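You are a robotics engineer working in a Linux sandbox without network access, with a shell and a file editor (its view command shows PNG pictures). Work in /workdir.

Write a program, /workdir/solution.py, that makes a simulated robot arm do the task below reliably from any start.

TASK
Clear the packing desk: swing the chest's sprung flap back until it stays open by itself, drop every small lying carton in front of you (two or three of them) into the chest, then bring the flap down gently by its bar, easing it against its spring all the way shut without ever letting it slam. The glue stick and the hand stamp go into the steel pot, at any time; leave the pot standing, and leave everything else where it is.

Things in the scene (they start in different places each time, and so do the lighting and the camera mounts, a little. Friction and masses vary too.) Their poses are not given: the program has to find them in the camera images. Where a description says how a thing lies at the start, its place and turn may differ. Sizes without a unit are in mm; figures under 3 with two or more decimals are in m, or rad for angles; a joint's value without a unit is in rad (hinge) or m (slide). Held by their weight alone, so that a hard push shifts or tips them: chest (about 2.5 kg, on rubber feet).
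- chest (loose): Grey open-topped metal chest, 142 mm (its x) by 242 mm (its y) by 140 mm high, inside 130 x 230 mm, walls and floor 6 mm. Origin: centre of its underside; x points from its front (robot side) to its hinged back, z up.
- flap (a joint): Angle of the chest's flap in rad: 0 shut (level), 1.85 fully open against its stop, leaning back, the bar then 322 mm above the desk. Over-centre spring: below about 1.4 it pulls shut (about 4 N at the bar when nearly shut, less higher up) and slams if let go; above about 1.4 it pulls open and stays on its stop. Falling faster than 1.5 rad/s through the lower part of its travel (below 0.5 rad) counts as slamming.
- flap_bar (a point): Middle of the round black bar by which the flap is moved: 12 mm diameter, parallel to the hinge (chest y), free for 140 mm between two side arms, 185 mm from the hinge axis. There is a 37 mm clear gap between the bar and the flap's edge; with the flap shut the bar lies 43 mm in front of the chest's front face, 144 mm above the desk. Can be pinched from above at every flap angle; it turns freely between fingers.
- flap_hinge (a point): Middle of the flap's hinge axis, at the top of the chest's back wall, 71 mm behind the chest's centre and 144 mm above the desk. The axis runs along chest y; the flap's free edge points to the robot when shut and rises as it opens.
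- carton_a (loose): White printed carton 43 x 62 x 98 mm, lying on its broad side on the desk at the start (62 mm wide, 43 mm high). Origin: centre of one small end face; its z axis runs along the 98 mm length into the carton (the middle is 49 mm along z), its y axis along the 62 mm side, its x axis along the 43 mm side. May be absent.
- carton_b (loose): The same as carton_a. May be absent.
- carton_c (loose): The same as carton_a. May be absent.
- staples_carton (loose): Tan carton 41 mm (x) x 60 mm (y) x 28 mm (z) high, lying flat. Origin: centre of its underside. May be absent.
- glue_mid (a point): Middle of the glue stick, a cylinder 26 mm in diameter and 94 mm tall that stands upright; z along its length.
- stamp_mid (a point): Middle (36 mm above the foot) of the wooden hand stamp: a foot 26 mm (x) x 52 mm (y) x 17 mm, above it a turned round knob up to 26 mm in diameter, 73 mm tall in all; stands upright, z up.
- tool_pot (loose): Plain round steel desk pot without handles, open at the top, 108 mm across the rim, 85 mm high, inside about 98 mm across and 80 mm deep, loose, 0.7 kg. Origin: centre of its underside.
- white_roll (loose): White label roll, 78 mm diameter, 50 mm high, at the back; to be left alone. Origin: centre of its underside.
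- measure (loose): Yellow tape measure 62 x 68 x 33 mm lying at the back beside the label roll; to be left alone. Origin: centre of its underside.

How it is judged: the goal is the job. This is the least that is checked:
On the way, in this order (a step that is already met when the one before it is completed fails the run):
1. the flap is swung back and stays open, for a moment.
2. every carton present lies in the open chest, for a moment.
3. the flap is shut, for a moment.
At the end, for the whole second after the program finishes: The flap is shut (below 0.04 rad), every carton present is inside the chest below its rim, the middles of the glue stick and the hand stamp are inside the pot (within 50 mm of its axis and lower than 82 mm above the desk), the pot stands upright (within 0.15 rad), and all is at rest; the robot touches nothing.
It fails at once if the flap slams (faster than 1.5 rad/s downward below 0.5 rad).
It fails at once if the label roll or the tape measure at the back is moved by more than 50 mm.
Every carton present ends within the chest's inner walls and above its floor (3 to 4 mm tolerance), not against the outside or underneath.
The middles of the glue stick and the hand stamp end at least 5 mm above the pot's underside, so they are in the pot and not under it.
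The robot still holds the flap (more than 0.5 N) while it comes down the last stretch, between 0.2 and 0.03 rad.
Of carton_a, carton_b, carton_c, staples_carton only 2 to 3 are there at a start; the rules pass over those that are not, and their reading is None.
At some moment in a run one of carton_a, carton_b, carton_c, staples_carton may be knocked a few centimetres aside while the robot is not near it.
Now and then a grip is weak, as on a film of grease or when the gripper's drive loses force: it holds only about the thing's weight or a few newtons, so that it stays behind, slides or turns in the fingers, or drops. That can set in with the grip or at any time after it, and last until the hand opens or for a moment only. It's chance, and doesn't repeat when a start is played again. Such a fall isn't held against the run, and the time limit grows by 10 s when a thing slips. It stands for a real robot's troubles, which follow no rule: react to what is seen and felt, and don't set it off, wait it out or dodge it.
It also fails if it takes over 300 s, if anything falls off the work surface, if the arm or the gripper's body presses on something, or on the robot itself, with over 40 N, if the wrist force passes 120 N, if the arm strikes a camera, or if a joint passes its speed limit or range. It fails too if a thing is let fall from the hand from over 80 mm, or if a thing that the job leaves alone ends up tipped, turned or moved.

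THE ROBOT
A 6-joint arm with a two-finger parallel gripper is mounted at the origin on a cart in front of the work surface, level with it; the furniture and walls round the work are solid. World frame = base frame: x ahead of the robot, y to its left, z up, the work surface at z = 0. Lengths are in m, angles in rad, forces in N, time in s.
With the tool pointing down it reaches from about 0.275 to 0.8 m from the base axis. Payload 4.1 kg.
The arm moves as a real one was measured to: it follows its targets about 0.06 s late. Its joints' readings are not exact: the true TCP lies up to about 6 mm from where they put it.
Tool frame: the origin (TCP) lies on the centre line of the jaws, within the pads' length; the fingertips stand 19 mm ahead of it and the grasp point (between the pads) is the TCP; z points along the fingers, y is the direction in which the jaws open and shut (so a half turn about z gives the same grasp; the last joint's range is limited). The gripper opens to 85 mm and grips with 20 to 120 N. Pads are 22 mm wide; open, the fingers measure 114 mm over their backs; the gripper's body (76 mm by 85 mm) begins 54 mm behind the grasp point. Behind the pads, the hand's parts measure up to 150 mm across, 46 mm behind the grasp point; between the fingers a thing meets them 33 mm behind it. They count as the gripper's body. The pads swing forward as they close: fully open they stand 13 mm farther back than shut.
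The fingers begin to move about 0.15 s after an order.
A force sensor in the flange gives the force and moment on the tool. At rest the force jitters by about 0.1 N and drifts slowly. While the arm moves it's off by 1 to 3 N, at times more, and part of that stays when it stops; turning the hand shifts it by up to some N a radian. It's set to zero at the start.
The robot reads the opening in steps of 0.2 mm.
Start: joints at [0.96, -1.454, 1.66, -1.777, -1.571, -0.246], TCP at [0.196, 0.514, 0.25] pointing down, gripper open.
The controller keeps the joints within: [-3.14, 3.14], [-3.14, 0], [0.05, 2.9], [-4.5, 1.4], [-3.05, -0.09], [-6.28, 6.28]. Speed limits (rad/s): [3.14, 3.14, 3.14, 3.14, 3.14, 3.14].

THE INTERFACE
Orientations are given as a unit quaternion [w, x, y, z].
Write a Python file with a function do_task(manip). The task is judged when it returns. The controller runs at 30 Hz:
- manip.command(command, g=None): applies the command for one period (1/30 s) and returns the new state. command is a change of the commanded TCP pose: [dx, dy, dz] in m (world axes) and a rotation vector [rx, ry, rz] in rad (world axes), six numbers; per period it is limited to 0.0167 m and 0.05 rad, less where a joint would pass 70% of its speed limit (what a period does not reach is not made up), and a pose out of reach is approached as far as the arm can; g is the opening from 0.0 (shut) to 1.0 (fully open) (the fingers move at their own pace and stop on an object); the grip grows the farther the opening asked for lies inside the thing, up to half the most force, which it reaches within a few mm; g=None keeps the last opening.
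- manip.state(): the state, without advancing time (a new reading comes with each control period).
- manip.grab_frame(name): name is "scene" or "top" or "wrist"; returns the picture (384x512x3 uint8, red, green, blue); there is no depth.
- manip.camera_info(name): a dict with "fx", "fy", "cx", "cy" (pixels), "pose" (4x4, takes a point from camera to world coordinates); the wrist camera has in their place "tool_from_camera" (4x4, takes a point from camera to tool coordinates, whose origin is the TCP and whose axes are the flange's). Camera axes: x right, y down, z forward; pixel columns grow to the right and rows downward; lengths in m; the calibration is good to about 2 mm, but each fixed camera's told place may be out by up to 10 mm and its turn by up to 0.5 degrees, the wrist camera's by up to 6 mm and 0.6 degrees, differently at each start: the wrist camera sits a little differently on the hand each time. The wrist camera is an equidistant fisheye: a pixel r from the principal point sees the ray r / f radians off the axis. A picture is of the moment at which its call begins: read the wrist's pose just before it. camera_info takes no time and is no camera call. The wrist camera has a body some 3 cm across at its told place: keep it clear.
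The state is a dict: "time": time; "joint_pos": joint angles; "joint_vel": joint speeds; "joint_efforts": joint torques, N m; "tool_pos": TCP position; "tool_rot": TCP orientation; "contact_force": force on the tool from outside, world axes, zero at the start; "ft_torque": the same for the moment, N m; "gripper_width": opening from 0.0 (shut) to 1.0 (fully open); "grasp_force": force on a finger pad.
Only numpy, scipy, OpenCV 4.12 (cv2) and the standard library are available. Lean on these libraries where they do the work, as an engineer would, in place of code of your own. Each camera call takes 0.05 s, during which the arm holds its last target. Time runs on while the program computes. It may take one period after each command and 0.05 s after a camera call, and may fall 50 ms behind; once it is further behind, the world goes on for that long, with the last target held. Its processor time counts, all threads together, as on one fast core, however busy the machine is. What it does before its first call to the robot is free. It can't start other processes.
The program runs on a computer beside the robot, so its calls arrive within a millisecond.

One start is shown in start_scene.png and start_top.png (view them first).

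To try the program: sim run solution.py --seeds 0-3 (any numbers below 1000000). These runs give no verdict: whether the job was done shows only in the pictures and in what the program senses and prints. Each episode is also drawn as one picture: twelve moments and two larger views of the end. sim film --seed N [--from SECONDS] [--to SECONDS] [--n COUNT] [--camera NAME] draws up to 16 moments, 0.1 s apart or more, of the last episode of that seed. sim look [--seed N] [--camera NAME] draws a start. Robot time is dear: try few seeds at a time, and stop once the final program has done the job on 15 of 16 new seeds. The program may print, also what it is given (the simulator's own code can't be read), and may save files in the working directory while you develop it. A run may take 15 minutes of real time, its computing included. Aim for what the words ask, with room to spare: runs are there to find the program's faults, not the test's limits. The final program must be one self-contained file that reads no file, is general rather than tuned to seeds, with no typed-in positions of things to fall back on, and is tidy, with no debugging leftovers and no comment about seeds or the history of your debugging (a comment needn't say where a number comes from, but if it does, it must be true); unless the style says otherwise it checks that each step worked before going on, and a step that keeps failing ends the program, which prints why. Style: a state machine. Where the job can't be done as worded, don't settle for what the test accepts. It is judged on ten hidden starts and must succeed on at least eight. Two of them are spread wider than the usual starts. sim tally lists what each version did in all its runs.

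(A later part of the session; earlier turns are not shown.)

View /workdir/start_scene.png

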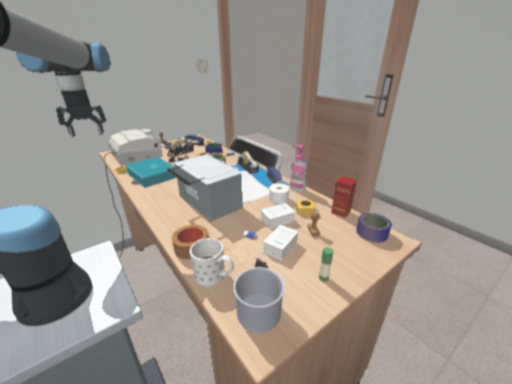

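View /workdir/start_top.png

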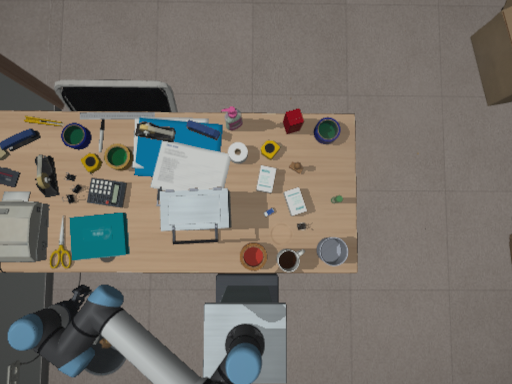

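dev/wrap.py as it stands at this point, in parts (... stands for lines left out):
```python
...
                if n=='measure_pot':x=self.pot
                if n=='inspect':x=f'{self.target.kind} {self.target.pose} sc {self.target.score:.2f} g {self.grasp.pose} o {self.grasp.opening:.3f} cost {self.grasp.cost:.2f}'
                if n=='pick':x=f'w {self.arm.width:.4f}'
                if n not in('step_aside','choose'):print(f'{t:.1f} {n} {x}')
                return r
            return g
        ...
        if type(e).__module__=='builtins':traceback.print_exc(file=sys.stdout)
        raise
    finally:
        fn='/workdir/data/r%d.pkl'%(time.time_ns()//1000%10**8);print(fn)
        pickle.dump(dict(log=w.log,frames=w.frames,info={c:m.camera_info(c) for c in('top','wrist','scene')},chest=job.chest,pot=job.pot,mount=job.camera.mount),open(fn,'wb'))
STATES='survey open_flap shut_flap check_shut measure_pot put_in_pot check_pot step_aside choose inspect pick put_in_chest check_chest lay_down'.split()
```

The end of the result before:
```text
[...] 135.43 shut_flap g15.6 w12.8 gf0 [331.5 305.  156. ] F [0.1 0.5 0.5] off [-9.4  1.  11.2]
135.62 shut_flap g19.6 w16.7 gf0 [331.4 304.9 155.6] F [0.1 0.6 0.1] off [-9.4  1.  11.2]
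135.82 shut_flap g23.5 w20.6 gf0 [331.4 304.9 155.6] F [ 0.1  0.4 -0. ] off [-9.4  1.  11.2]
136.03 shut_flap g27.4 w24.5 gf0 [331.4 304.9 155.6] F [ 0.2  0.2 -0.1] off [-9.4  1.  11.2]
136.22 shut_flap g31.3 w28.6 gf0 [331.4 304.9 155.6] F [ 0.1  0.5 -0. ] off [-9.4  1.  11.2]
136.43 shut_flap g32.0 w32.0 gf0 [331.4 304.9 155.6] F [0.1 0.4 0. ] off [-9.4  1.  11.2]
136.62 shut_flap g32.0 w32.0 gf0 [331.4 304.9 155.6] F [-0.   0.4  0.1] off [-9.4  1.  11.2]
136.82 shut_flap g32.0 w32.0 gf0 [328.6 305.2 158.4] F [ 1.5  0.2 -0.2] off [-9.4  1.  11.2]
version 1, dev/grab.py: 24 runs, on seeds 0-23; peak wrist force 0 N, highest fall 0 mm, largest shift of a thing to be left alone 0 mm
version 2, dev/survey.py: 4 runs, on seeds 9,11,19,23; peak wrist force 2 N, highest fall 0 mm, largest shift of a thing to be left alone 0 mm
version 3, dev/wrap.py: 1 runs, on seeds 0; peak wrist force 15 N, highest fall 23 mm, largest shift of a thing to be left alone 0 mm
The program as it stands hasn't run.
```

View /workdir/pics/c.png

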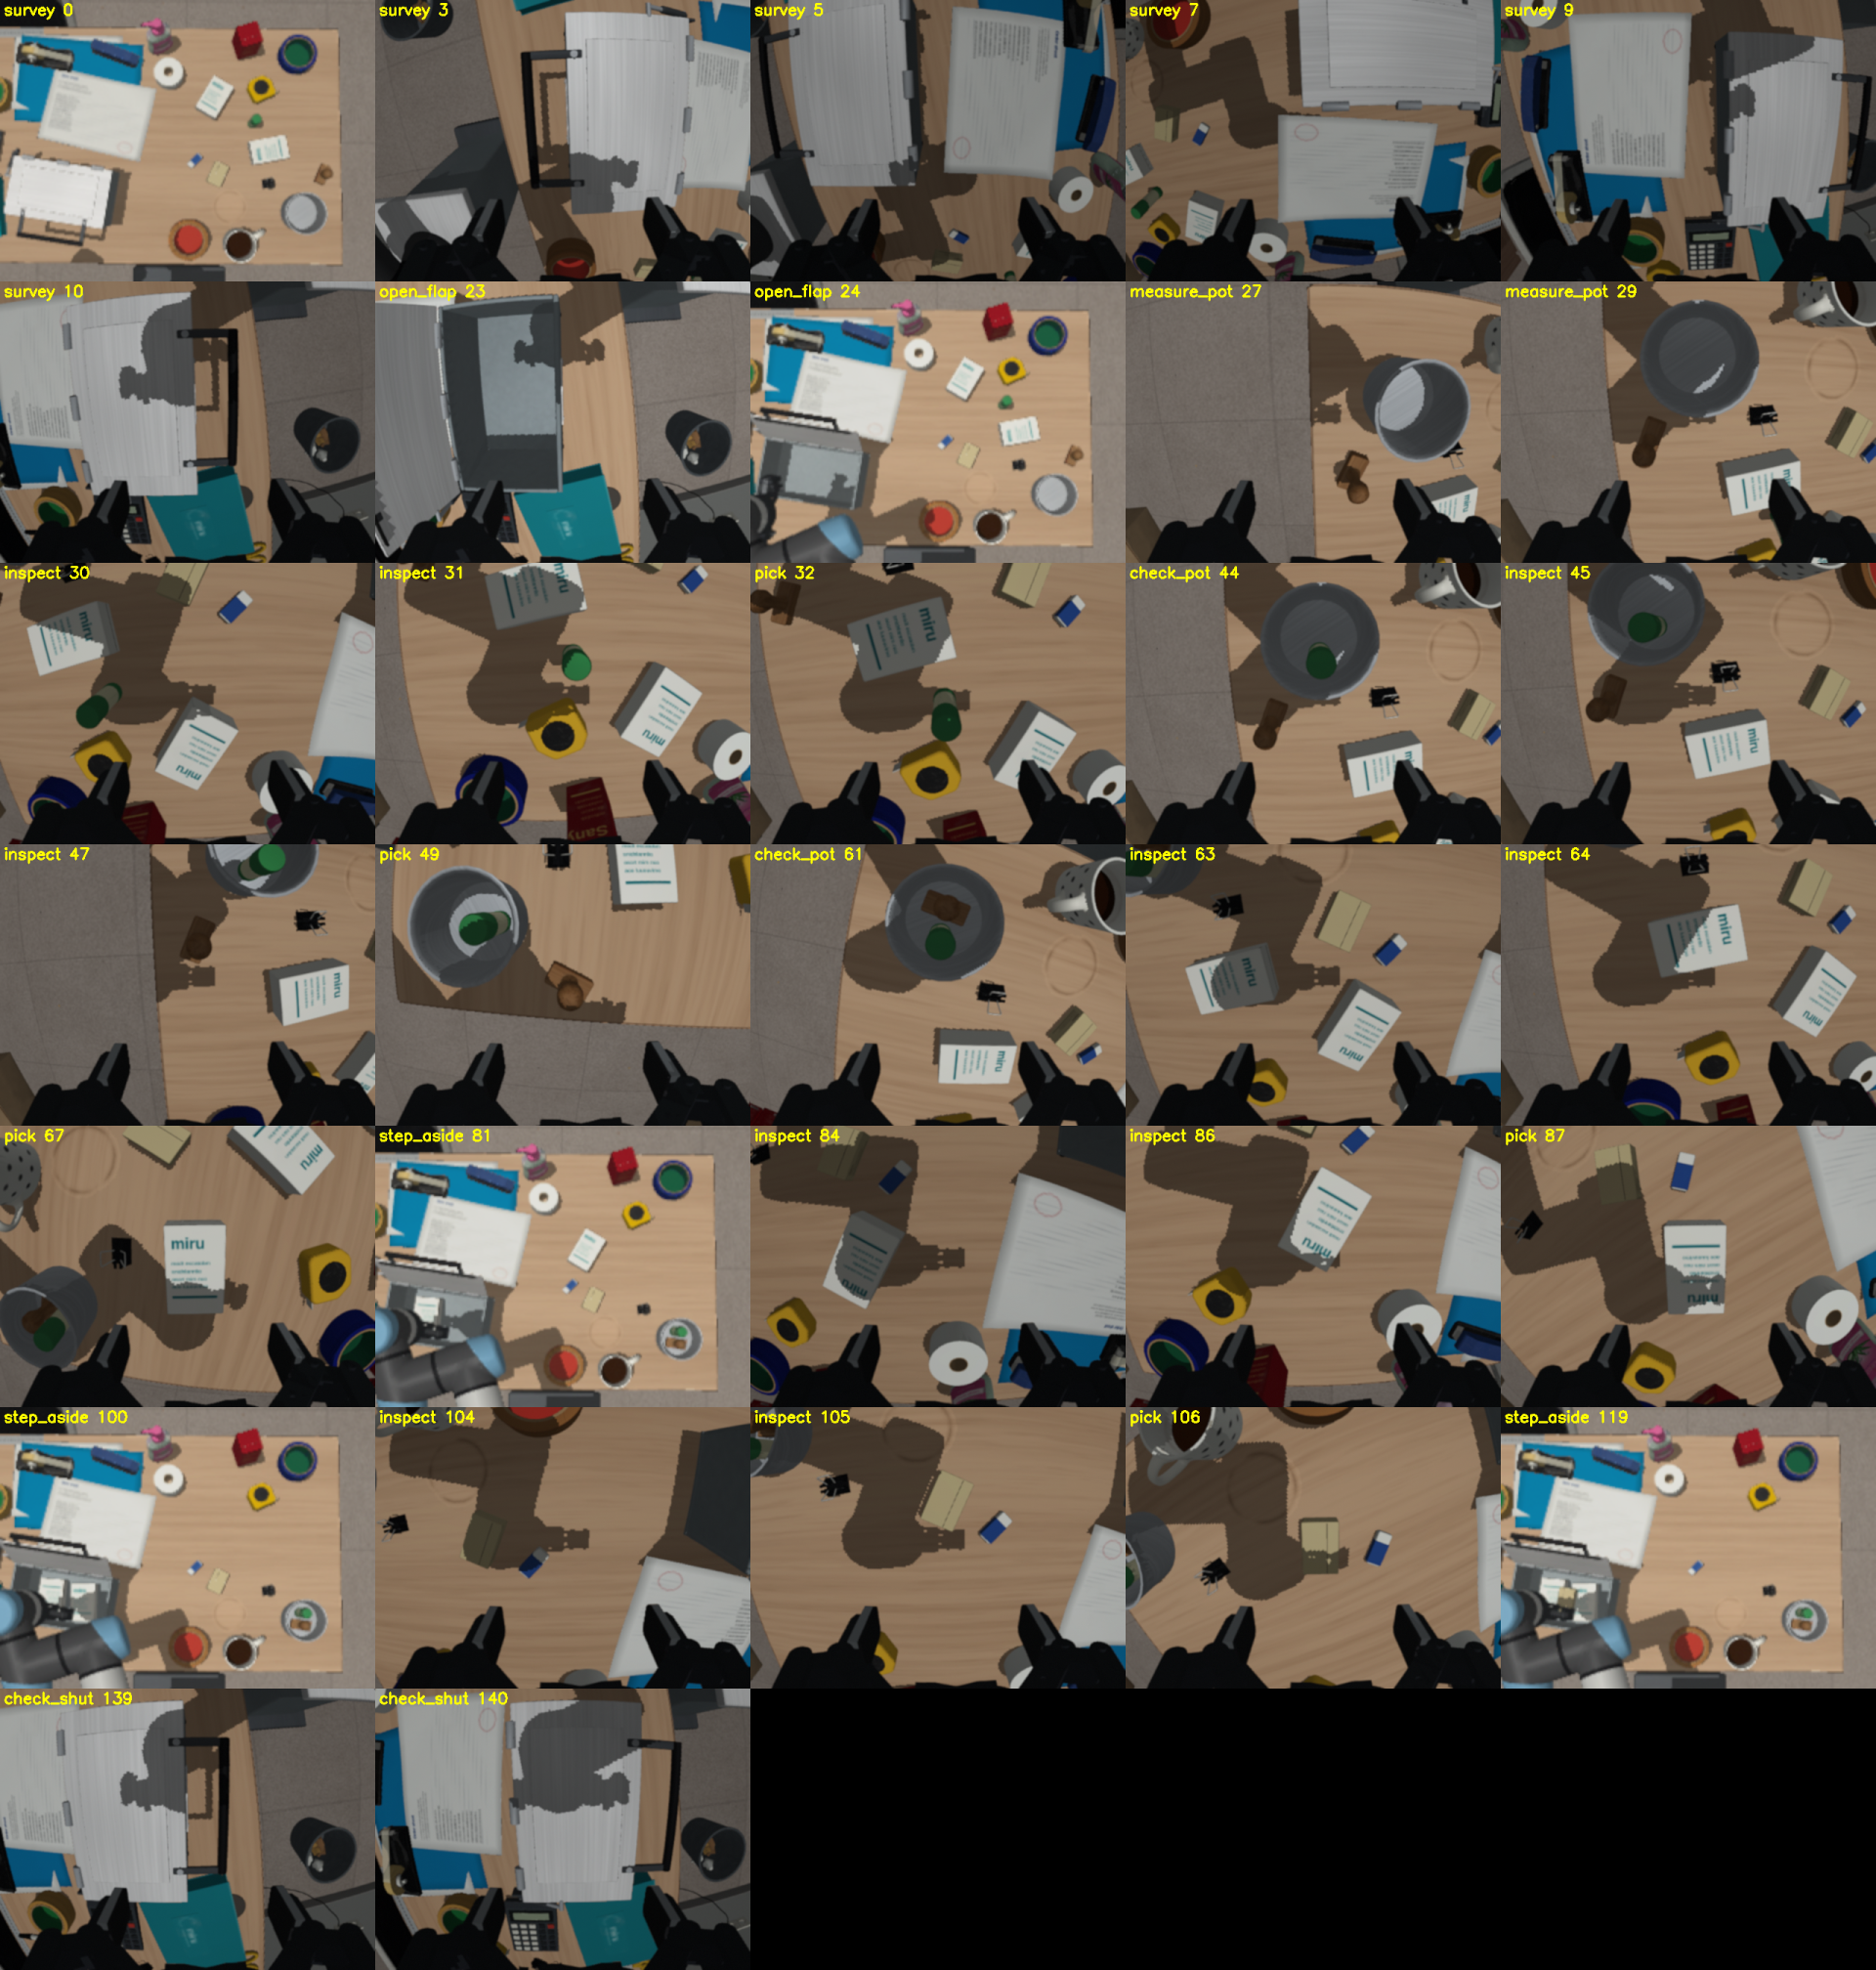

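```bash
cd /workdir; python3 - <<'E'
s=open('solution.py').read()
def rep(a,b,n=1):
    global s
    assert s.count(a)>=1,a
    s=s.replace(a,b)
def between(a,b,new):
    global s
    i=s.index(a);j=s.index(b,i);s=s[:i]+new+s[j:]
rep('''        inside = views[0].silhouette(shape.parts, pose) > 0
''','''        inside = cv2.erode(views[0].silhouette(shape.parts, pose), disc(2)) > 0
''')
between('''        if inside.any() and 0.02 <''','''    return Sighting''','''        printed, grey = (views[0].maps[colour][inside] for colour in ("print", "grey"))
        if inside.any() and 0.025 < printed.mean() < 0.5 and grey.mean() > 0.97:
            score += 0.3
''')
between('def locate(','REACHABLE = ','''def locate(views, kind, xy, reach=0.035, shapes=None):
    """The resting shape and pose near xy that explain the views best."""
    sightings = []
    for shape in shapes or SHAPES[kind]:
        pose = match_silhouette(views[0], COLOUR[kind], shape, xy, reach)
        pose = fit_outline(views, [(COLOUR[kind], shape.parts)], pose, (7, 4, 3) if len(views) > 1 else (3, 2))
        sightings.append(assess(views, kind, shape, pose))
    return max(sightings, key=lambda sighting: sighting.score)


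''')
rep('''def plan_grasp(thing, obstacles):
''','''def plan_grasp(thing, obstacles, scene_camera):
    """The least risky grasp, or None if each would bring the arm close to the scene camera."""
''')
rep('''        pose[3] = nearest_turn(pose[3], FACING_ROBOT)
''','''        pose[3] = nearest_turn(pose[3], FACING_ROBOT)
        if np.linalg.norm(wrist_position(pose)[:2] - scene_camera[:2]) < 0.32:
            continue
''')
rep("key=lambda grasp: grasp.cost)","key=lambda grasp: grasp.cost, default=None)")
rep('''def at_height(''','''def backed_off(pose, distance):
    return shifted(pose, hand_rotation(pose).apply((0, 0, -distance)))


def wrist_position(pose):
    return backed_off(pose, 0.255)[:3]


def at_height(''')
rep("def plan_pot_place(footprint, pot, grid, taken, yaw_now):","def plan_pot_place(footprint, pot, grid, taken, yaws, yaw_now):")
rep("for yaw in FACING_ROBOT + np.arange(-9, 10) * np.pi / 12:","for yaw in yaws:")
between('TRAVEL_HEIGHT = ','def near_any','''TRAVEL_HEIGHT = 0.225      # a held thing clears the chest's rim, even if it has slid or turned
LOOK_HEIGHT = 0.19
OVER_FLAP_HEIGHT = 0.30
CHEST_BERTH = 0.245        # from the chest's middle along its y: the hand may turn freely beyond this
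BAR_YAW = 1.5 * np.pi
BAR_PINCH = 0.0085         # light enough for the bar to turn and slide between the pads
SURE_CARTON = 0.85         # score in the top view
MAX_FAILURES = 4           # of one step, with nothing put away in between


class Job:
    """Each state is a method that does one step, checks it, and returns the next state.

    survey -> open_flap -> measure_pot -> choose -> inspect -> pick
    pick -> put_in_pot -> check_pot -> choose
    pick -> put_in_chest -> check_chest -> choose
    pick -> lay_down -> look_again -> choose        (a carton that stands on end)
    choose -> shut_flap -> check_shut               (when nothing is left)
    """

    def __init__(self, manip):
        self.manip, self.arm = manip, Arm(manip)
        self.camera = WristCamera(manip.camera_info("wrist"))
        self.scene_camera = np.array(manip.camera_info("scene")["pose"])[:3, 3]
        self.chest = self.pot = self.roll = self.desk = None
        self.overview = self.pot_view = self.chest_view = None
        self.bar_offset = np.zeros(3)    # the felt correction to the bar's seen position
        self.for_pot = list(POT_THINGS)
        self.cartons_expected = 2
        self.packed = []                 # heights of the cartons in the chest, in order
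        self.rejected, self.doubted, self.put_off = [], [], []
        self.target = self.grasp = self.held_width = None
        self.has_choice = False
        self.failures = Counter()

    def run(self):
        state = self.survey
        while state:
            try:
                state = state()
            except StepFailed as failure:
                name = state.__name__
                self.failures[name] += 1
                if failure.retry is None or self.failures[name] >= MAX_FAILURES:
                    print(f"Giving up at step {name}: {failure}.")
                    return
                print(f"Step {name}: {failure}; going on with {failure.retry.__name__}.")
                state = failure.retry
        print(f"Done: {len(self.packed)} cartons in the shut chest, glue stick and stamp in the pot.")

    # ---- looking and getting about

    def top_view(self):
        return top_view(self.manip.grab_frame("top"), self.manip.camera_info("top"))

    def wrist_view(self):
        if self.arm.width < MAX_OPENING - 0.003:
            self.arm.set_opening(MAX_OPENING)
        return self.camera.view(self.arm.shot())

    def look_from(self, pose):
        self.arm.opening = MAX_OPENING
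        self.travel(pose)
        return self.wrist_view()

    def chest_pose(self, x, y, z, yaw=FACING_ROBOT, roll=0.0):
        """A hand pose given in the chest's frame."""
        frame = self.chest * (1, 1, 0.5, 1)   # half a height error is the camera's
        return hand_pose(to_world(frame, (x, y, z)), self.chest[3] + yaw, roll)

    def clear_of_chest(self, pose):
        """The pose, pushed aside if need be to where a turning hand cannot meet the open flap."""
        excess = max(to_local(self.chest, pose[:3])[1] + CHEST_BERTH, 0.0)
        return shifted(pose, -excess * turn_z(self.chest[3])[:, 1])

    def travel(self, goal, stop=None):
        """Goes to a pose on the things' side of the desk, turning only well away from the chest."""
        start = self.arm.pose
        if np.linalg.norm((goal - start)[:2]) < 0.08 and abs(goal[3] - start[3]) < 0.01:
            return self.arm.move(goal, stop=stop)
        for pose in (self.clear_of_chest(start), self.clear_of_chest(goal), goal):
            if np.linalg.norm(pose - self.arm.pose) > 0.001 and not self.arm.move(pose, stop=stop):
                return False
        return True

    def viewpoint(self, xy, dx, dy):
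        """A pose to look at xy from, about (dx, dy) away; the camera is 82 mm nearer the robot."""
        position = xy + (dx, dy)
        position *= np.clip(np.linalg.norm(position), 0.33, 0.79) / np.linalg.norm(position)
        return self.clear_of_chest(hand_pose(np.r_[position, LOOK_HEIGHT], FACING_ROBOT))

    def two_views(self, xy, dx):
        """A view from above xy and one from beside it, on the chest's side if there is room."""
        above, beside = self.viewpoint(xy, dx, 0), self.viewpoint(xy, dx - 0.04, 0.11)
        if beside[1] - above[1] < 0.08:
            beside = self.viewpoint(above[:2], -0.04, -0.09)
        side_view = self.look_from(beside)
        return [self.look_from(above), side_view]

    def search_area(self):
        """Where a loose thing may be: on the desk, and not where the chest, pot or roll is."""
        points = REACHABLE.points()
        x, y, _ = np.moveaxis(to_local(self.chest, points), -1, 0)
        area = self.desk & (y < CHEST_HALF[1]) & ~((x > -0.085) & (x < 0.16) & (y > -CHEST_HALF[1] - 0.005))
        for pose, radius in ((self.pot, POT_RADIUS), (self.roll, ROLL_RADIUS + 0.008)):
            if pose is not None:
                area &= np.linalg.norm(points[..., :2] - pose[:2], axis=2) > radius
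        return area

    def find(self, kinds, least_score):
        """Sightings in the latest overview."""
        area = self.search_area()
        return [thing for kind in kinds for thing in scan(self.overview, kind, area)
                if thing.score >= least_score and REACHABLE.lookup(area, thing.pose)
                and not near_any(thing, self.rejected)]

    # ---- the first look

    def survey(self):
        """Finds the chest, pot and roll, counts the cartons and calibrates the wrist camera."""
        self.overview = self.top_view()
        self.chest, score = spot_chest(self.overview)
        if score < 0.6:
            raise StepFailed("the chest is not to be seen", self.survey)
        self.desk = desk_area(self.overview)
        pots, rolls = self.find(["pot"], 0.45), self.find(["roll"], 0.0)
        if not pots:
            raise StepFailed("the pot is not to be seen", self.survey)
        self.pot = pots[0].pose
        cartons = self.find(CARTONS, 1.0)
        self.roll = next((roll.pose for roll in rolls if not near_any(roll, cartons + pots[:1])), None)
        self.cartons_expected = int(np.clip(len(self.find(CARTONS, SURE_CARTON)), 2, 3))

        shots = []
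        for x, y, half_turns in ((-0.08, -0.02, 0.5), (0.10, -0.06, 0.5), (0.10, -0.10, 1.0),
                                 (0.10, 0.0, 1.5), (-0.08, 0.02, 1.5)):
            self.arm.move(self.chest_pose(x, y, OVER_FLAP_HEIGHT, half_turns * np.pi), speed=0.35)
            shots.append(self.arm.shot())
        if not self.camera.calibrate(shots):
            print("Too few features to calibrate the wrist camera by; using its told mount.")
        self.chest, contrast = fit_chest([self.camera.view(shots[-1]), self.camera.view(shots[0])], self.chest)
        if contrast < 0.45:
            raise StepFailed("the flap's handle does not show in the wrist camera")
        return self.open_flap

    # ---- the flap

    def bar_pose(self, angle):
        """The hand on the bar, leaning towards the robot so that the lower finger bears the flap."""
        for lean in np.arange(0.75, 0.29, -0.05):
            if np.linalg.norm(wrist_position(self.chest_pose(*bar_position(0), BAR_YAW, lean))[:2]) > 0.25:
                break
        return shifted(backed_off(self.chest_pose(*bar_position(angle), BAR_YAW, lean), -0.003), self.bar_offset)

    def grip_bar(self, angle):
        """Pinches the bar, giving way so as not to push the chest; returns whether it is held."""
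        self.arm.opening = 0.034
        goal = self.bar_pose(angle)
        self.arm.move(backed_off(goal, 0.048))
        if self.arm.feel_towards(goal) > 0.006:
            return False
        self.arm.set_opening(0.022)
        self.arm.zero_force()
        jaws = hand_rotation(goal).apply((0, 1, 0))
        for opening in np.r_[np.linspace(0.022, BAR_PINCH, 30), np.full(12, BAR_PINCH)]:
            push = self.arm.force @ jaws
            self.bar_offset += jaws * np.clip(push - np.clip(push, -6, 6), -10, 10) * 0.001 / RATE
            self.arm.opening = opening
            self.arm.step(self.bar_pose(angle))
        return self.holds_bar()

    def holds_bar(self):
        return self.arm.width > BAR_PINCH + 0.0006

    def let_go_of_bar(self):
        self.arm.set_opening(0.032, speed=0.02)
        self.arm.move(backed_off(self.arm.pose, 0.065), speed=0.15)

    def swing(self, start, end, speed):
        """Carries the bar along its arc; yields each angle and the force along the opening way."""
        for share in motion_profile(abs(end - start) / speed, 0.6):
            angle = start + share * (end - start)
            self.arm.step(self.bar_pose(angle))
            yield angle, self.arm.force @ turn_z(self.chest[3]) @ (np.sin(angle), 0, np.cos(angle))

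    def view_of_handle(self, x=-0.08):
        self.arm.opening = MAX_OPENING
        self.arm.move(self.chest_pose(x, 0.02, OVER_FLAP_HEIGHT, BAR_YAW))
        return self.wrist_view()

    def open_flap(self):
        if self.grip_bar(0.0):
            for angle, load in self.swing(0.0, FLAP_OPEN - 0.03, 0.45):
                if load < -12 and angle > 1.65:   # on its stop
                    break
        self.let_go_of_bar()
        pose, contrast = fit_chest([self.view_of_handle()], self.chest)
        if contrast > 0.55:
            self.chest, self.bar_offset = pose, np.zeros(3)
            raise StepFailed("the flap is still shut", self.open_flap)
        self.chest_view = self.look_into_chest()
        self.overview = self.top_view()
        return self.measure_pot

    def shut_flap(self):
        self.arm.move(self.chest_pose(-0.04, 0, 0.36, BAR_YAW))
        self.arm.move(backed_off(self.bar_pose(FLAP_OPEN), 0.09))
        if not self.grip_bar(FLAP_OPEN):
            self.let_go_of_bar()
            raise StepFailed("the bar is not between the fingers", self.shut_flap)
        angle, loads = FLAP_OPEN, []
        for angle, load in self.swing(FLAP_OPEN, 0.08, 0.4):
            loads.append(load)
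            if load > 12:
                break
        spring = np.median(loads[-15:])
        for _, load in self.swing(angle, angle - 0.16, 0.05):
            if load > spring + 7:   # the chest has taken the spring's force over, and is being pressed
                break
        self.arm.wait(0.2)
        self.let_go_of_bar()
        return self.check_shut

    def check_shut(self):
        first = self.view_of_handle()
        if fit_chest([first], self.chest)[1] < 0.45:
            raise StepFailed("the flap is still open", self.shut_flap)
        pose, _ = fit_chest([first, self.view_of_handle(0.01)], self.chest)
        if pose[2] - self.chest[2] > 0.007:
            raise StepFailed("something keeps the flap from coming all the way down")
        return None

    # ---- choosing and picking

    def look_again(self):
        """Takes the arm out of the top camera's way, over the chest, for a new overview."""
        self.look_into_chest()
        self.overview = self.top_view()
        return self.choose

    def choose(self):
        """The tall things come first, so that they are out of the way of the rest."""
        if self.for_pot:
            options = self.find(self.for_pot[:1], 0.25)
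            if not options:
                raise StepFailed(f"the {self.for_pot[0]} is not to be seen", self.look_again)
        else:
            missing = len(self.packed) < self.cartons_expected
            options = self.find(CARTONS, SURE_CARTON) or (self.find(CARTONS, 0.5) if missing else [])
            if not options and missing:
                raise StepFailed("a carton is neither in the chest nor to be seen on the desk", self.look_again)
            if not options:
                return self.shut_flap
            options.sort(key=lambda thing: near_any(thing, self.put_off + self.doubted))
        self.target, self.has_choice = options[0], len(options) > 1 and not self.for_pot
        return self.inspect

    def inspect(self):
        """Looks at the target from two sides and plans the grasp."""
        kind, xy = self.target.kind, self.target.pose[:2]
        doubted = near_any(self.target, self.doubted)
        views = self.two_views(xy, 0.0 if doubted else 0.05)
        thing = locate(views, kind, xy, reach=0.05)
        if thing.score < (0.6 if kind in CARTONS else 0.1 if doubted else 0.4):
            (self.rejected if doubted else self.doubted).append(self.target)
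            raise StepFailed(f"no {kind} shows where the top camera saw one", self.look_again)
        self.target = thing
        self.grasp = plan_grasp(thing, Obstacles(views, thing, self.chest, self.pot), self.scene_camera)
        if self.grasp is None:
            raise StepFailed(f"the {kind} cannot be reached without coming near the scene camera")
        if self.grasp.cost > 1.0 and self.has_choice and not near_any(thing, self.put_off):
            self.put_off.append(thing)
            return self.choose
        return self.pick

    def pick(self):
        grasp, thing = self.grasp, self.grasp.thing
        view = self.look_from(hand_pose(np.r_[grasp.pose[:2], LOOK_HEIGHT - 0.015], *grasp.pose[3:5]))
        now = locate([view], thing.kind, thing.pose[:2], shapes=[thing.shape])
        turned = thing.shape.period and abs(np.sin(now.pose[3] - thing.pose[3])) > 0.25
        if now.score > 0.3 and (turned or np.linalg.norm(now.pose[:2] - thing.pose[:2]) > 0.008):
            self.target = now
            raise StepFailed(f"the {thing.kind} has moved", self.inspect)
        if now.score < thing.score - 0.9:
            raise StepFailed(f"the {thing.kind} has gone", self.look_again)
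        self.arm.opening = grasp.opening
        if thing.shape.fallen:
            self.arm.move(at_height(grasp.pose, self.arm.pose[2]))
        self.arm.move(at_height(grasp.pose, thing.shape.size[2] + 0.04), speed=0.2)
        if self.arm.feel_towards(grasp.pose) > 0.008:
            self.rise()
            raise StepFailed(f"the fingers met something on the way down to the {thing.kind}", self.inspect)
        self.arm.set_opening(grasp.width - 0.012, speed=0.06)
        self.arm.opening = 0.0
        self.held_width = self.arm.width
        if abs(self.held_width - grasp.width) > 0.008:
            self.arm.set_opening(grasp.opening)
            self.rise()
            raise StepFailed(f"the {thing.kind} is not squarely between the fingers", self.look_again)
        if not (self.arm.move(shifted(self.arm.pose, 0.025 * UP), 0.06, self.grip_changed)
                and self.arm.move(at_height(self.arm.pose, thing.shape.hang + 0.11), 0.2, self.grip_changed)):
            self.arm.wait(0.6)
            self.set_down()
            raise StepFailed(f"the {thing.kind} slipped as it was lifted", self.look_again)
        if thing.kind in POT_THINGS:
            return self.put_in_pot
        return self.lay_down if thing.shape.size[2] > 0.07 else self.put_in_chest

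    def grip_changed(self):
        return abs(self.arm.width - self.held_width) > 0.004

    def rise(self, height=LOOK_HEIGHT):
        self.arm.move(at_height(self.arm.pose, max(height, self.arm.pose[2])), speed=0.2)

    def set_down(self):
        """Lowers whatever may be held to the desk, lets go and rises again."""
        if self.arm.width > 0.005:
            self.arm.feel_towards(at_height(self.arm.pose, self.grasp.pose[2]), speed=0.06)
            self.arm.set_opening(self.grasp.opening)
        self.rise()

    def carry(self, goal, if_dropped):
        """Travels with a thing in the hand, stopping to see what is left if the grip changes."""
        while not self.travel(goal, self.grip_changed):
            self.arm.wait(0.8)
            self.held_width = self.arm.width
            if self.held_width < 0.005:
                self.rise(TRAVEL_HEIGHT)
                raise StepFailed(f"the {self.target.kind} was dropped on the way", if_dropped)

    def take_back(self, if_dropped):
        """Puts the held thing down again where it came from."""
        self.rise(TRAVEL_HEIGHT)
        self.carry(at_height(self.grasp.pose, TRAVEL_HEIGHT), if_dropped)
        self.set_down()

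    def lay_down(self):
        """Tips a carton that stands on end onto its side, on the barest part of the desk."""
        bare = (self.overview.plane("thing", REACHABLE, 0) < 0.5) & self.search_area()
        room = cv2.distanceTransform(bare.astype(np.uint8), cv2.DIST_L2, 5)
        x, y, _ = np.moveaxis(REACHABLE.points(), -1, 0)
        usable = (x > 0.45) & (np.hypot(x, y) < 0.7) & (y < self.clear_of_chest(self.chest_pose(0, 0, 0))[1])
        spot = REACHABLE.points()[np.unravel_index((room * usable).argmax(), room.shape)]
        goal = hand_pose(spot + (0, -0.02, 0.065), np.pi / 2 + np.pi, pitch=STAND_UP_PITCH)
        self.carry(at_height(goal, LOOK_HEIGHT), self.look_again)
        self.arm.feel_towards(goal, speed=0.06)
        self.arm.set_opening(MAX_OPENING, speed=0.05)
        self.rise()
        return self.look_again

    # ---- the pot

    def measure_pot(self):
        views = self.two_views(self.pot[:2], 0.07)
        pot = locate(views, "pot", self.pot[:2])
        if pot.score < 0.3:
            raise StepFailed("the pot does not show in the wrist camera", self.measure_pot)
        self.pot, self.pot_view = pot.pose, views[0]
        return self.choose

    def pot_goal(self, release):
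        """The hand pose at which the held thing is upright in the freest part of the pot."""
        grasp, shape = self.grasp, self.grasp.thing.shape
        askew = 0.0 if shape.fallen else grasp.thing.pose[3] - grasp.pose[3]
        footprint = np.vstack(SHAPES[grasp.thing.kind][0].parts) @ turn_z(askew).T
        if shape.fallen or (shape.period and abs(np.sin(askew)) > 0.5):
            height = POT_RIM + 0.024   # the fingers stay above the rim
        else:
            height = max(POT_FLOOR + shape.hang + 0.010, 0.083)
            footprint = np.vstack([footprint, hand_points(release)[0]])
        # A leaning hand keeps the wrist on the side away from the scene camera.
        yaws = np.pi / 12 * (np.arange(0, 9) if shape.fallen else np.arange(3, 22))
        grid, contents = pot_contents(self.pot_view, self.pot)
        xy, yaw = plan_pot_place(footprint[:, :2], self.pot, grid, contents["glue stick"] | contents["stamp"],
                                 yaws, self.arm.pose[3])
        goal = hand_pose(np.r_[xy, height + self.pot[2] / 2], yaw)
        if shape.fallen:
            goal = shifted(goal, turn_z(yaw) @ (FALLEN_GRIP[2], 0, FALLEN_GRIP[0]))
            goal[5] = STAND_UP_PITCH + np.pi / 2
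        return goal

    def put_in_pot(self):
        hang, release = self.grasp.thing.shape.hang, self.grasp.width + 0.009
        goal = self.pot_goal(release)
        self.carry(at_height(goal, POT_RIM + hang + 0.045), self.check_pot)
        short = self.arm.feel_towards(goal, limit=5.0)
        if goal[2] + short - hang > POT_RIM - 0.015 and not self.grip_changed():
            self.take_back(self.check_pot)
            raise StepFailed(f"the {self.target.kind} met something at the pot's mouth", self.measure_pot)
        self.arm.set_opening(release, speed=0.05)
        self.rise()
        return self.check_pot

    def check_pot(self):
        self.pot_view = self.look_from(self.viewpoint(self.pot[:2], 0.07, 0))
        _, contents = pot_contents(self.pot_view, self.pot)
        if contents[self.target.kind].sum() < 150:
            raise StepFailed(f"the {self.target.kind} is not in the pot", self.look_again)
        self.for_pot.remove(self.target.kind)
        self.failures.clear()
        return self.choose

    # ---- the chest

    def look_into_chest(self):
        """Always from the same pose, so that even the shadows only change with what is inside."""
        self.arm.opening = MAX_OPENING
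        pose = self.chest_pose(0.0, 0, TRAVEL_HEIGHT + 0.04)
        if to_local(self.chest, self.arm.pose[:3])[1] > -CHEST_HALF[1]:
            self.arm.move(pose)
        return self.look_from(pose)

    def put_in_chest(self):
        """Two cartons go side by side on the floor and a third across them."""
        grasp, shape = self.grasp, self.grasp.thing.shape
        off_centre = to_local(grasp.pose[:4], grasp.thing.pose[:3])[0]
        below = CHEST_FLOOR + max(self.packed, default=0.0)
        for side in ((1, -1, 0), (-1, 1, 0), (0, -1, 1))[min(len(self.packed), 2)]:
            # The fingertips stay above the cartons already there, and the camera above the rim.
            height = max(below + (shape.hang + 0.006 if len(self.packed) > 1 else 0.028), 0.062)
            # At either end the hand leans inwards to keep its knuckles off the wall.
            goal = self.chest_pose(off_centre, 0.040 * side, height, roll=-0.2 * side)
            self.carry(at_height(goal, TRAVEL_HEIGHT), self.check_chest)
            short = self.arm.feel_towards(goal, speed=0.06)
            if height + short - shape.hang + shape.size[2] < CHEST_RIM - 0.002 or self.grip_changed():
                self.arm.set_opening(grasp.width + 0.010, speed=0.05)
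                self.rise(TRAVEL_HEIGHT)
                return self.check_chest
            self.rise(TRAVEL_HEIGHT)
        self.take_back(self.check_chest)
        raise StepFailed("the carton does not go in below the chest's rim", self.look_again)

    def check_chest(self):
        before, self.chest_view = self.chest_view, self.look_into_chest()
        self.overview = self.top_view()
        if changed_area(before, self.chest_view, self.chest) < 0.0008:
            raise StepFailed("the carton has not arrived in the chest", self.choose)
        self.packed.append(self.target.shape.size[2])
        self.failures.clear()
        return self.choose


''')
rep("from dataclasses","from collections import Counter\nfrom dataclasses")
rep("np.add(shape.grip, (0.006, 0, 0.011))","shape.grip + FALLEN_GRIP")
rep("STAND_UP_PITCH = -0.8\n","STAND_UP_PITCH = -0.8                        # a fallen thing is gripped at this pitch, then turned upright\nFALLEN_GRIP = np.array([0.006, 0.0, 0.011])  # from its axis to the TCP, which keeps the tips off the desk\n")
rep('''        agreeing = int((abs(gaps(change)) < 0.001).sum())
        if agreeing >= 25:
            self.mount = mount(change)
        return agreeing''','''        if (abs(gaps(change)) < 0.001).sum() < 25:
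            return False
        self.mount = mount(change)
        return True''')
rep("returns how many do.","returns whether it could.")
rep('''        if not len(tools):
            return 0
''','''        if not len(tools):
            return False
''')
rep('''def desk_area(view):''','''def changed_area(before, after, chest):
    """How much of what is seen through the chest's mouth differs between two like views, in m^2."""
    mouth = block(*2 * (CHEST_HALF - 0.012), 0.0, (0, 0, CHEST_RIM))
    inside = after.silhouette([mouth], chest) * after.valid > 0
    change = cv2.blur(after.maps["dark"] - before.maps["dark"], (3, 3))
    change = abs(change - np.median(change[after.valid > 0])) > 0.10
    change = cv2.morphologyEx((change & inside).astype(np.uint8), cv2.MORPH_OPEN, disc(1))
    return change.sum() / after.pixels_per_m(to_world(chest, (0, 0, 0.05))) ** 2


def desk_area(view):''')
open('solution.py','w').write(s)
w=open('dev/wrap.py').read()
w=w.replace("'step_aside'","'look_again'").replace("step_aside","look_again")
w=w.replace("    job=J(w)","""    f3=S.changed_area
    def ca(*a):
        r=f3(*a);print('   changed mm2',round(r*1e6));return r
    S.changed_area=ca
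    job=J(w)""")
w=w.replace("        fn='/workdir","""        t=[l[2]['time'] for i,l in enumerate(w.log) if i>30 and all(x[1]==0 for x in w.log[i-8:i+1]) and l[2]['grasp_force']<35 and l[2]['gripper_width']>.06]
        if t:print('   weak',len(t),t[0],t[-1])
        fn='/workdir""")
open('dev/wrap.py','w').write(w)
E
sim run dev/wrap.py --seeds 1-4
```

```text
seed 1: ran (129.26 s, 4.34 s of it while the program computed)
  peaks (forces smoothed over 0.04 s; joint_speed as a share of its limit): {'wrist_N': 21.56, 'joint_speed': 0.7}
  printed:
       cal True
       fit_chest [0.4492 0.3098 0.0012 0.1431] 0.9
    0.0 survey [0.4492 0.3098 0.0012 0.1431] pot [ 0.3428 -0.3462 -0.0002  0.3169] roll [ 0.7719  0.0686 -0.     -0.0193] n 2
       fit_chest [0.4844 0.3207 0.009  0.1455] 0.22
    10.5 open_flap [0. 0. 0.]
    26.4 measure_pot [ 0.3515 -0.3572  0.0021  0.0606]
    30.8 inspect glue stick [ 0.4905 -0.3887  0.001   0.1601] sc 0.94 g [ 0.4905 -0.3887  0.0765  4.6107  0.      0.    ] o 0.049 cost 0.07
    33.2 pick w 0.0260
    40.1 put_in_pot 
    45.5 check_pot 
    47.5 inspect stamp [ 0.6494 -0.1915  0.0032  2.9124] sc 0.85 g [ 0.6494 -0.1915  0.0586  2.9124  0.      0.    ] o 0.049 cost 0.01
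    50.8 pick w 0.0232
    56.8 put_in_pot 
    62.8 check_pot 
    65.3 inspect white carton [0.4554 0.0944 0.0026 2.3947] sc 1.29 g [0.4554 0.0944 0.0303 5.5363 0.     0.    ] o 0.085 cost 0.07
    68.5 pick w 0.0605
    77.1 put_in_chest 
       changed mm2 8677
    86.9 check_chest 
    89.0 inspect tan carton [ 0.6361  0.0053 -0.0004  3.0066] sc 0.83 g [0.6361 0.0053 0.0248 3.0066 0.     0.    ] o 0.064 cost 0.01
    93.2 pick w 0.0385
    99.1 put_in_chest 
       changed mm2 2808
    106.4 check_chest 
    108.5 shut_flap [0. 0. 0.]
       fit_chest [0.4497 0.3091 0.0007 0.1388] 0.91
       fit_chest [0.4496 0.3093 0.0021 0.1397] 0.94
    125.4 check_shut 
    Done: 2 cartons in the shut chest, glue stick and stamp in the pot.
       weak 156 38.7583 43.975
    /workdir/data/r10780273.pkl
seed 2: ran (159.53 s, 5.72 s of it while the program computed)
  peaks (forces smoothed over 0.04 s; joint_speed as a share of its limit): {'wrist_N': 24.06, 'joint_speed': 0.61}
  printed:
       cal True
       fit_chest [ 0.4499  0.2906  0.0002 -0.1161] 0.95
    0.0 survey [ 0.4499  0.2906  0.0002 -0.1161] pot [ 0.4204 -0.2993  0.     -0.018 ] roll [ 0.79    0.0327  0.0005 -0.0298] n 3
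       fit_chest [ 0.454   0.3108 -0.009  -0.1181] 0.19
    10.5 open_flap [ 0.0004 -0.      0.0003]
    26.3 measure_pot [ 0.4156 -0.2961  0.0008  0.0038]
    30.5 inspect glue stick [ 0.6606 -0.2131  0.0004 -0.0716] sc 0.97 g [ 0.6606 -0.2131  0.0762  3.07    0.      0.    ] o 0.049 cost 0.00
    33.4 pick w 0.0250
    39.3 put_in_pot 
    45.1 check_pot 
    46.1 inspect stamp [ 0.5396 -0.2928  0.0017  0.2026] sc 0.86 g [ 0.5396 -0.2928  0.0578  3.3442  0.      0.    ] o 0.049 cost 0.01
    48.6 pick w 0.0234
    54.6 put_in_pot 
    60.0 check_pot 
    61.5 inspect white carton [ 0.6913 -0.0948  0.0019  0.7762] sc 1.29 g [ 0.6913 -0.0948  0.0299  3.9178  0.      0.    ] o 0.085 cost 0.03
    64.9 pick w 0.0607
    71.4 put_in_chest 
       changed mm2 7984
    79.7 check_chest 
    81.8 inspect white carton [ 0.5723 -0.0528  0.0024  2.2998] sc 1.26 g [ 0.5723 -0.0528  0.0302  2.2998  0.      0.    ] o 0.085 cost 0.05
    Step pick: the white carton slipped as it was lifted; going on with look_again.
    96.8 inspect white carton [ 0.5777 -0.0481  0.0018  2.2891] sc 1.29 g [ 0.5777 -0.0481  0.0299  2.2891  0.      0.    ] o 0.085 cost 0.03
    101.2 pick w 0.0605
    107.8 put_in_chest 
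       changed mm2 7120
    115.1 check_chest 
    117.2 inspect tan carton [0.4486 0.0718 0.0001 1.1114] sc 0.97 g [0.4486 0.0718 0.0251 4.253  0.     0.    ] o 0.064 cost 0.05
    121.0 pick w 0.0385
    128.4 put_in_chest 
       changed mm2 3542
    136.8 check_chest 
    138.8 shut_flap [ 0.0004 -0.      0.0004]
       fit_chest [ 0.4504  0.2904 -0.0005 -0.1225] 0.88
       fit_chest [ 0.4503  0.2904  0.0001 -0.1215] 0.93
    155.7 check_shut 
    Done: 3 cartons in the shut chest, glue stick and stamp in the pot.
       weak 29 91.0667 92.0
    /workdir/data/r39081627.pkl
seed 3: ran (121.98 s, 4.23 s of it while the program computed)
  peaks (forces smoothed over 0.04 s; joint_speed as a share of its limit): {'wrist_N': 23.96, 'joint_speed': 0.7}
  printed:
       cal True
       fit_chest [0.4562 0.2931 0.0022 0.0286] 0.94
    0.0 survey [0.4562 0.2931 0.0022 0.0286] pot [ 0.4478 -0.2928  0.0001 -0.0022] roll [0.7529 0.0117 0.0001 0.0221] n 2
       fit_chest [0.4828 0.3353 0.0009 0.1733] 0.24
    10.6 open_flap [0. 0. 0.]
    26.4 measure_pot [ 0.4483 -0.2791  0.0036  0.0368]
    30.5 inspect glue stick [ 0.6095 -0.3397  0.0034  0.0263] sc 0.95 g [ 0.6095 -0.3397  0.0777  3.4297  0.      0.    ] o 0.049 cost 0.01
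    32.9 pick w 0.0250
    38.9 put_in_pot 
    44.3 check_pot 
    45.4 inspect stamp [ 0.5715 -0.3951  0.0055  1.5621] sc 0.82 g [ 0.5715 -0.3951  0.0598  4.7037  0.      0.    ] o 0.049 cost 0.14
    47.7 pick w 0.0230
    54.7 put_in_pot 
    60.7 check_pot 
    62.2 inspect white carton [ 0.6949 -0.1011  0.0043  0.4436] sc 1.29 g [ 0.6949 -0.1011  0.0312  3.5852  0.      0.    ] o 0.085 cost 0.01
    65.5 pick w 0.0605
    71.7 put_in_chest 
       changed mm2 6125
    79.8 check_chest 
    81.9 inspect white carton [ 0.5531 -0.0618  0.0039  2.6058] sc 1.29 g [ 0.5531 -0.0618  0.0309  2.6058  0.      0.    ] o 0.085 cost 0.02
    85.8 pick w 0.0605
    92.2 put_in_chest 
       changed mm2 6223
    99.3 check_chest 
    101.4 shut_flap [0. 0. 0.]
       fit_chest [0.4565 0.2924 0.002  0.0268] 0.9
       fit_chest [0.4563 0.2925 0.0029 0.0284] 0.94
    118.1 check_shut 
    Done: 2 cartons in the shut chest, glue stick and stamp in the pot.
       weak 3 53.7083 53.775
    /workdir/data/r4566872.pkl
seed 4: ran (140.49 s, 4.72 s of it while the program computed)
  peaks (forces smoothed over 0.04 s; joint_speed as a share of its limit): {'wrist_N': 23.99, 'joint_speed': 0.69}
  printed:
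       cal True
       fit_chest [ 0.4853  0.2324 -0.0041 -0.1189] 0.97
    0.0 survey [ 0.4853  0.2324 -0.0041 -0.1189] pot [ 0.3619 -0.3292 -0.0003 -0.3475] roll [ 0.7601  0.0584  0.0001 -0.0667] n 2
       fit_chest [ 0.519   0.2022  0.009  -0.1259] 0.37
    10.7 open_flap [ 0.0012 -0.0001  0.0011]
    26.5 measure_pot [ 0.374  -0.3312 -0.004   0.0369]
    30.6 inspect glue stick [ 0.5709 -0.3434 -0.0042  0.0755] sc 0.90 g [ 0.5709 -0.3434  0.0739  3.217   0.      0.    ] o 0.049 cost 0.00
    33.1 pick w 0.0250
    39.1 put_in_pot 
    44.8 check_pot 
    45.9 inspect stamp [ 0.6274 -0.2499 -0.0029  2.9679] sc 0.84 g [ 0.6274 -0.2499  0.0555  2.9679  0.      0.    ] o 0.049 cost 0.01
    Step pick: the stamp slipped as it was lifted; going on with look_again.
    59.0 inspect stamp [ 0.6268 -0.2498 -0.0027  2.5016] sc 0.82 g [ 0.6268 -0.2498  0.0557  2.5016  0.      0.    ] o 0.049 cost 0.02
    63.3 pick w 0.0247
    69.6 put_in_pot 
    75.5 check_pot 
    77.1 inspect white carton [ 0.5283 -0.0019 -0.0032  1.2945] sc 1.29 g [ 0.5283 -0.0019  0.0274  4.4361  0.      0.    ] o 0.085 cost 0.04
    79.9 pick w 0.0607
    87.6 put_in_chest 
       changed mm2 5948
    96.7 check_chest 
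    98.8 inspect tan carton [ 0.7018 -0.1128 -0.0078  2.0838] sc 0.62 g [ 0.7018 -0.1128  0.0211  2.0838  0.      0.    ] o 0.064 cost 0.05
    103.3 pick w 0.0386
    110.1 put_in_chest 
       changed mm2 2054
    117.8 check_chest 
    119.9 shut_flap [ 0.0012 -0.0001  0.0011]
       fit_chest [ 0.4852  0.2322 -0.0047 -0.1224] 0.97
       fit_chest [ 0.4851  0.2323 -0.0039 -0.1216] 0.98
    136.6 check_shut 
    Done: 2 cartons in the shut chest, glue stick and stamp in the pot.
       weak 193 53.4167 92.0917
    /workdir/data/r36225412.pkl
seed 1 drawn, picture: /workdir/pics/film_33_1.png
seed 2 drawn, picture: /workdir/pics/film_33_2.png
seed 3 drawn, picture: /workdir/pics/film_33_3.png
seed 4 drawn, picture: /workdir/pics/film_33_4.png
4 run
```

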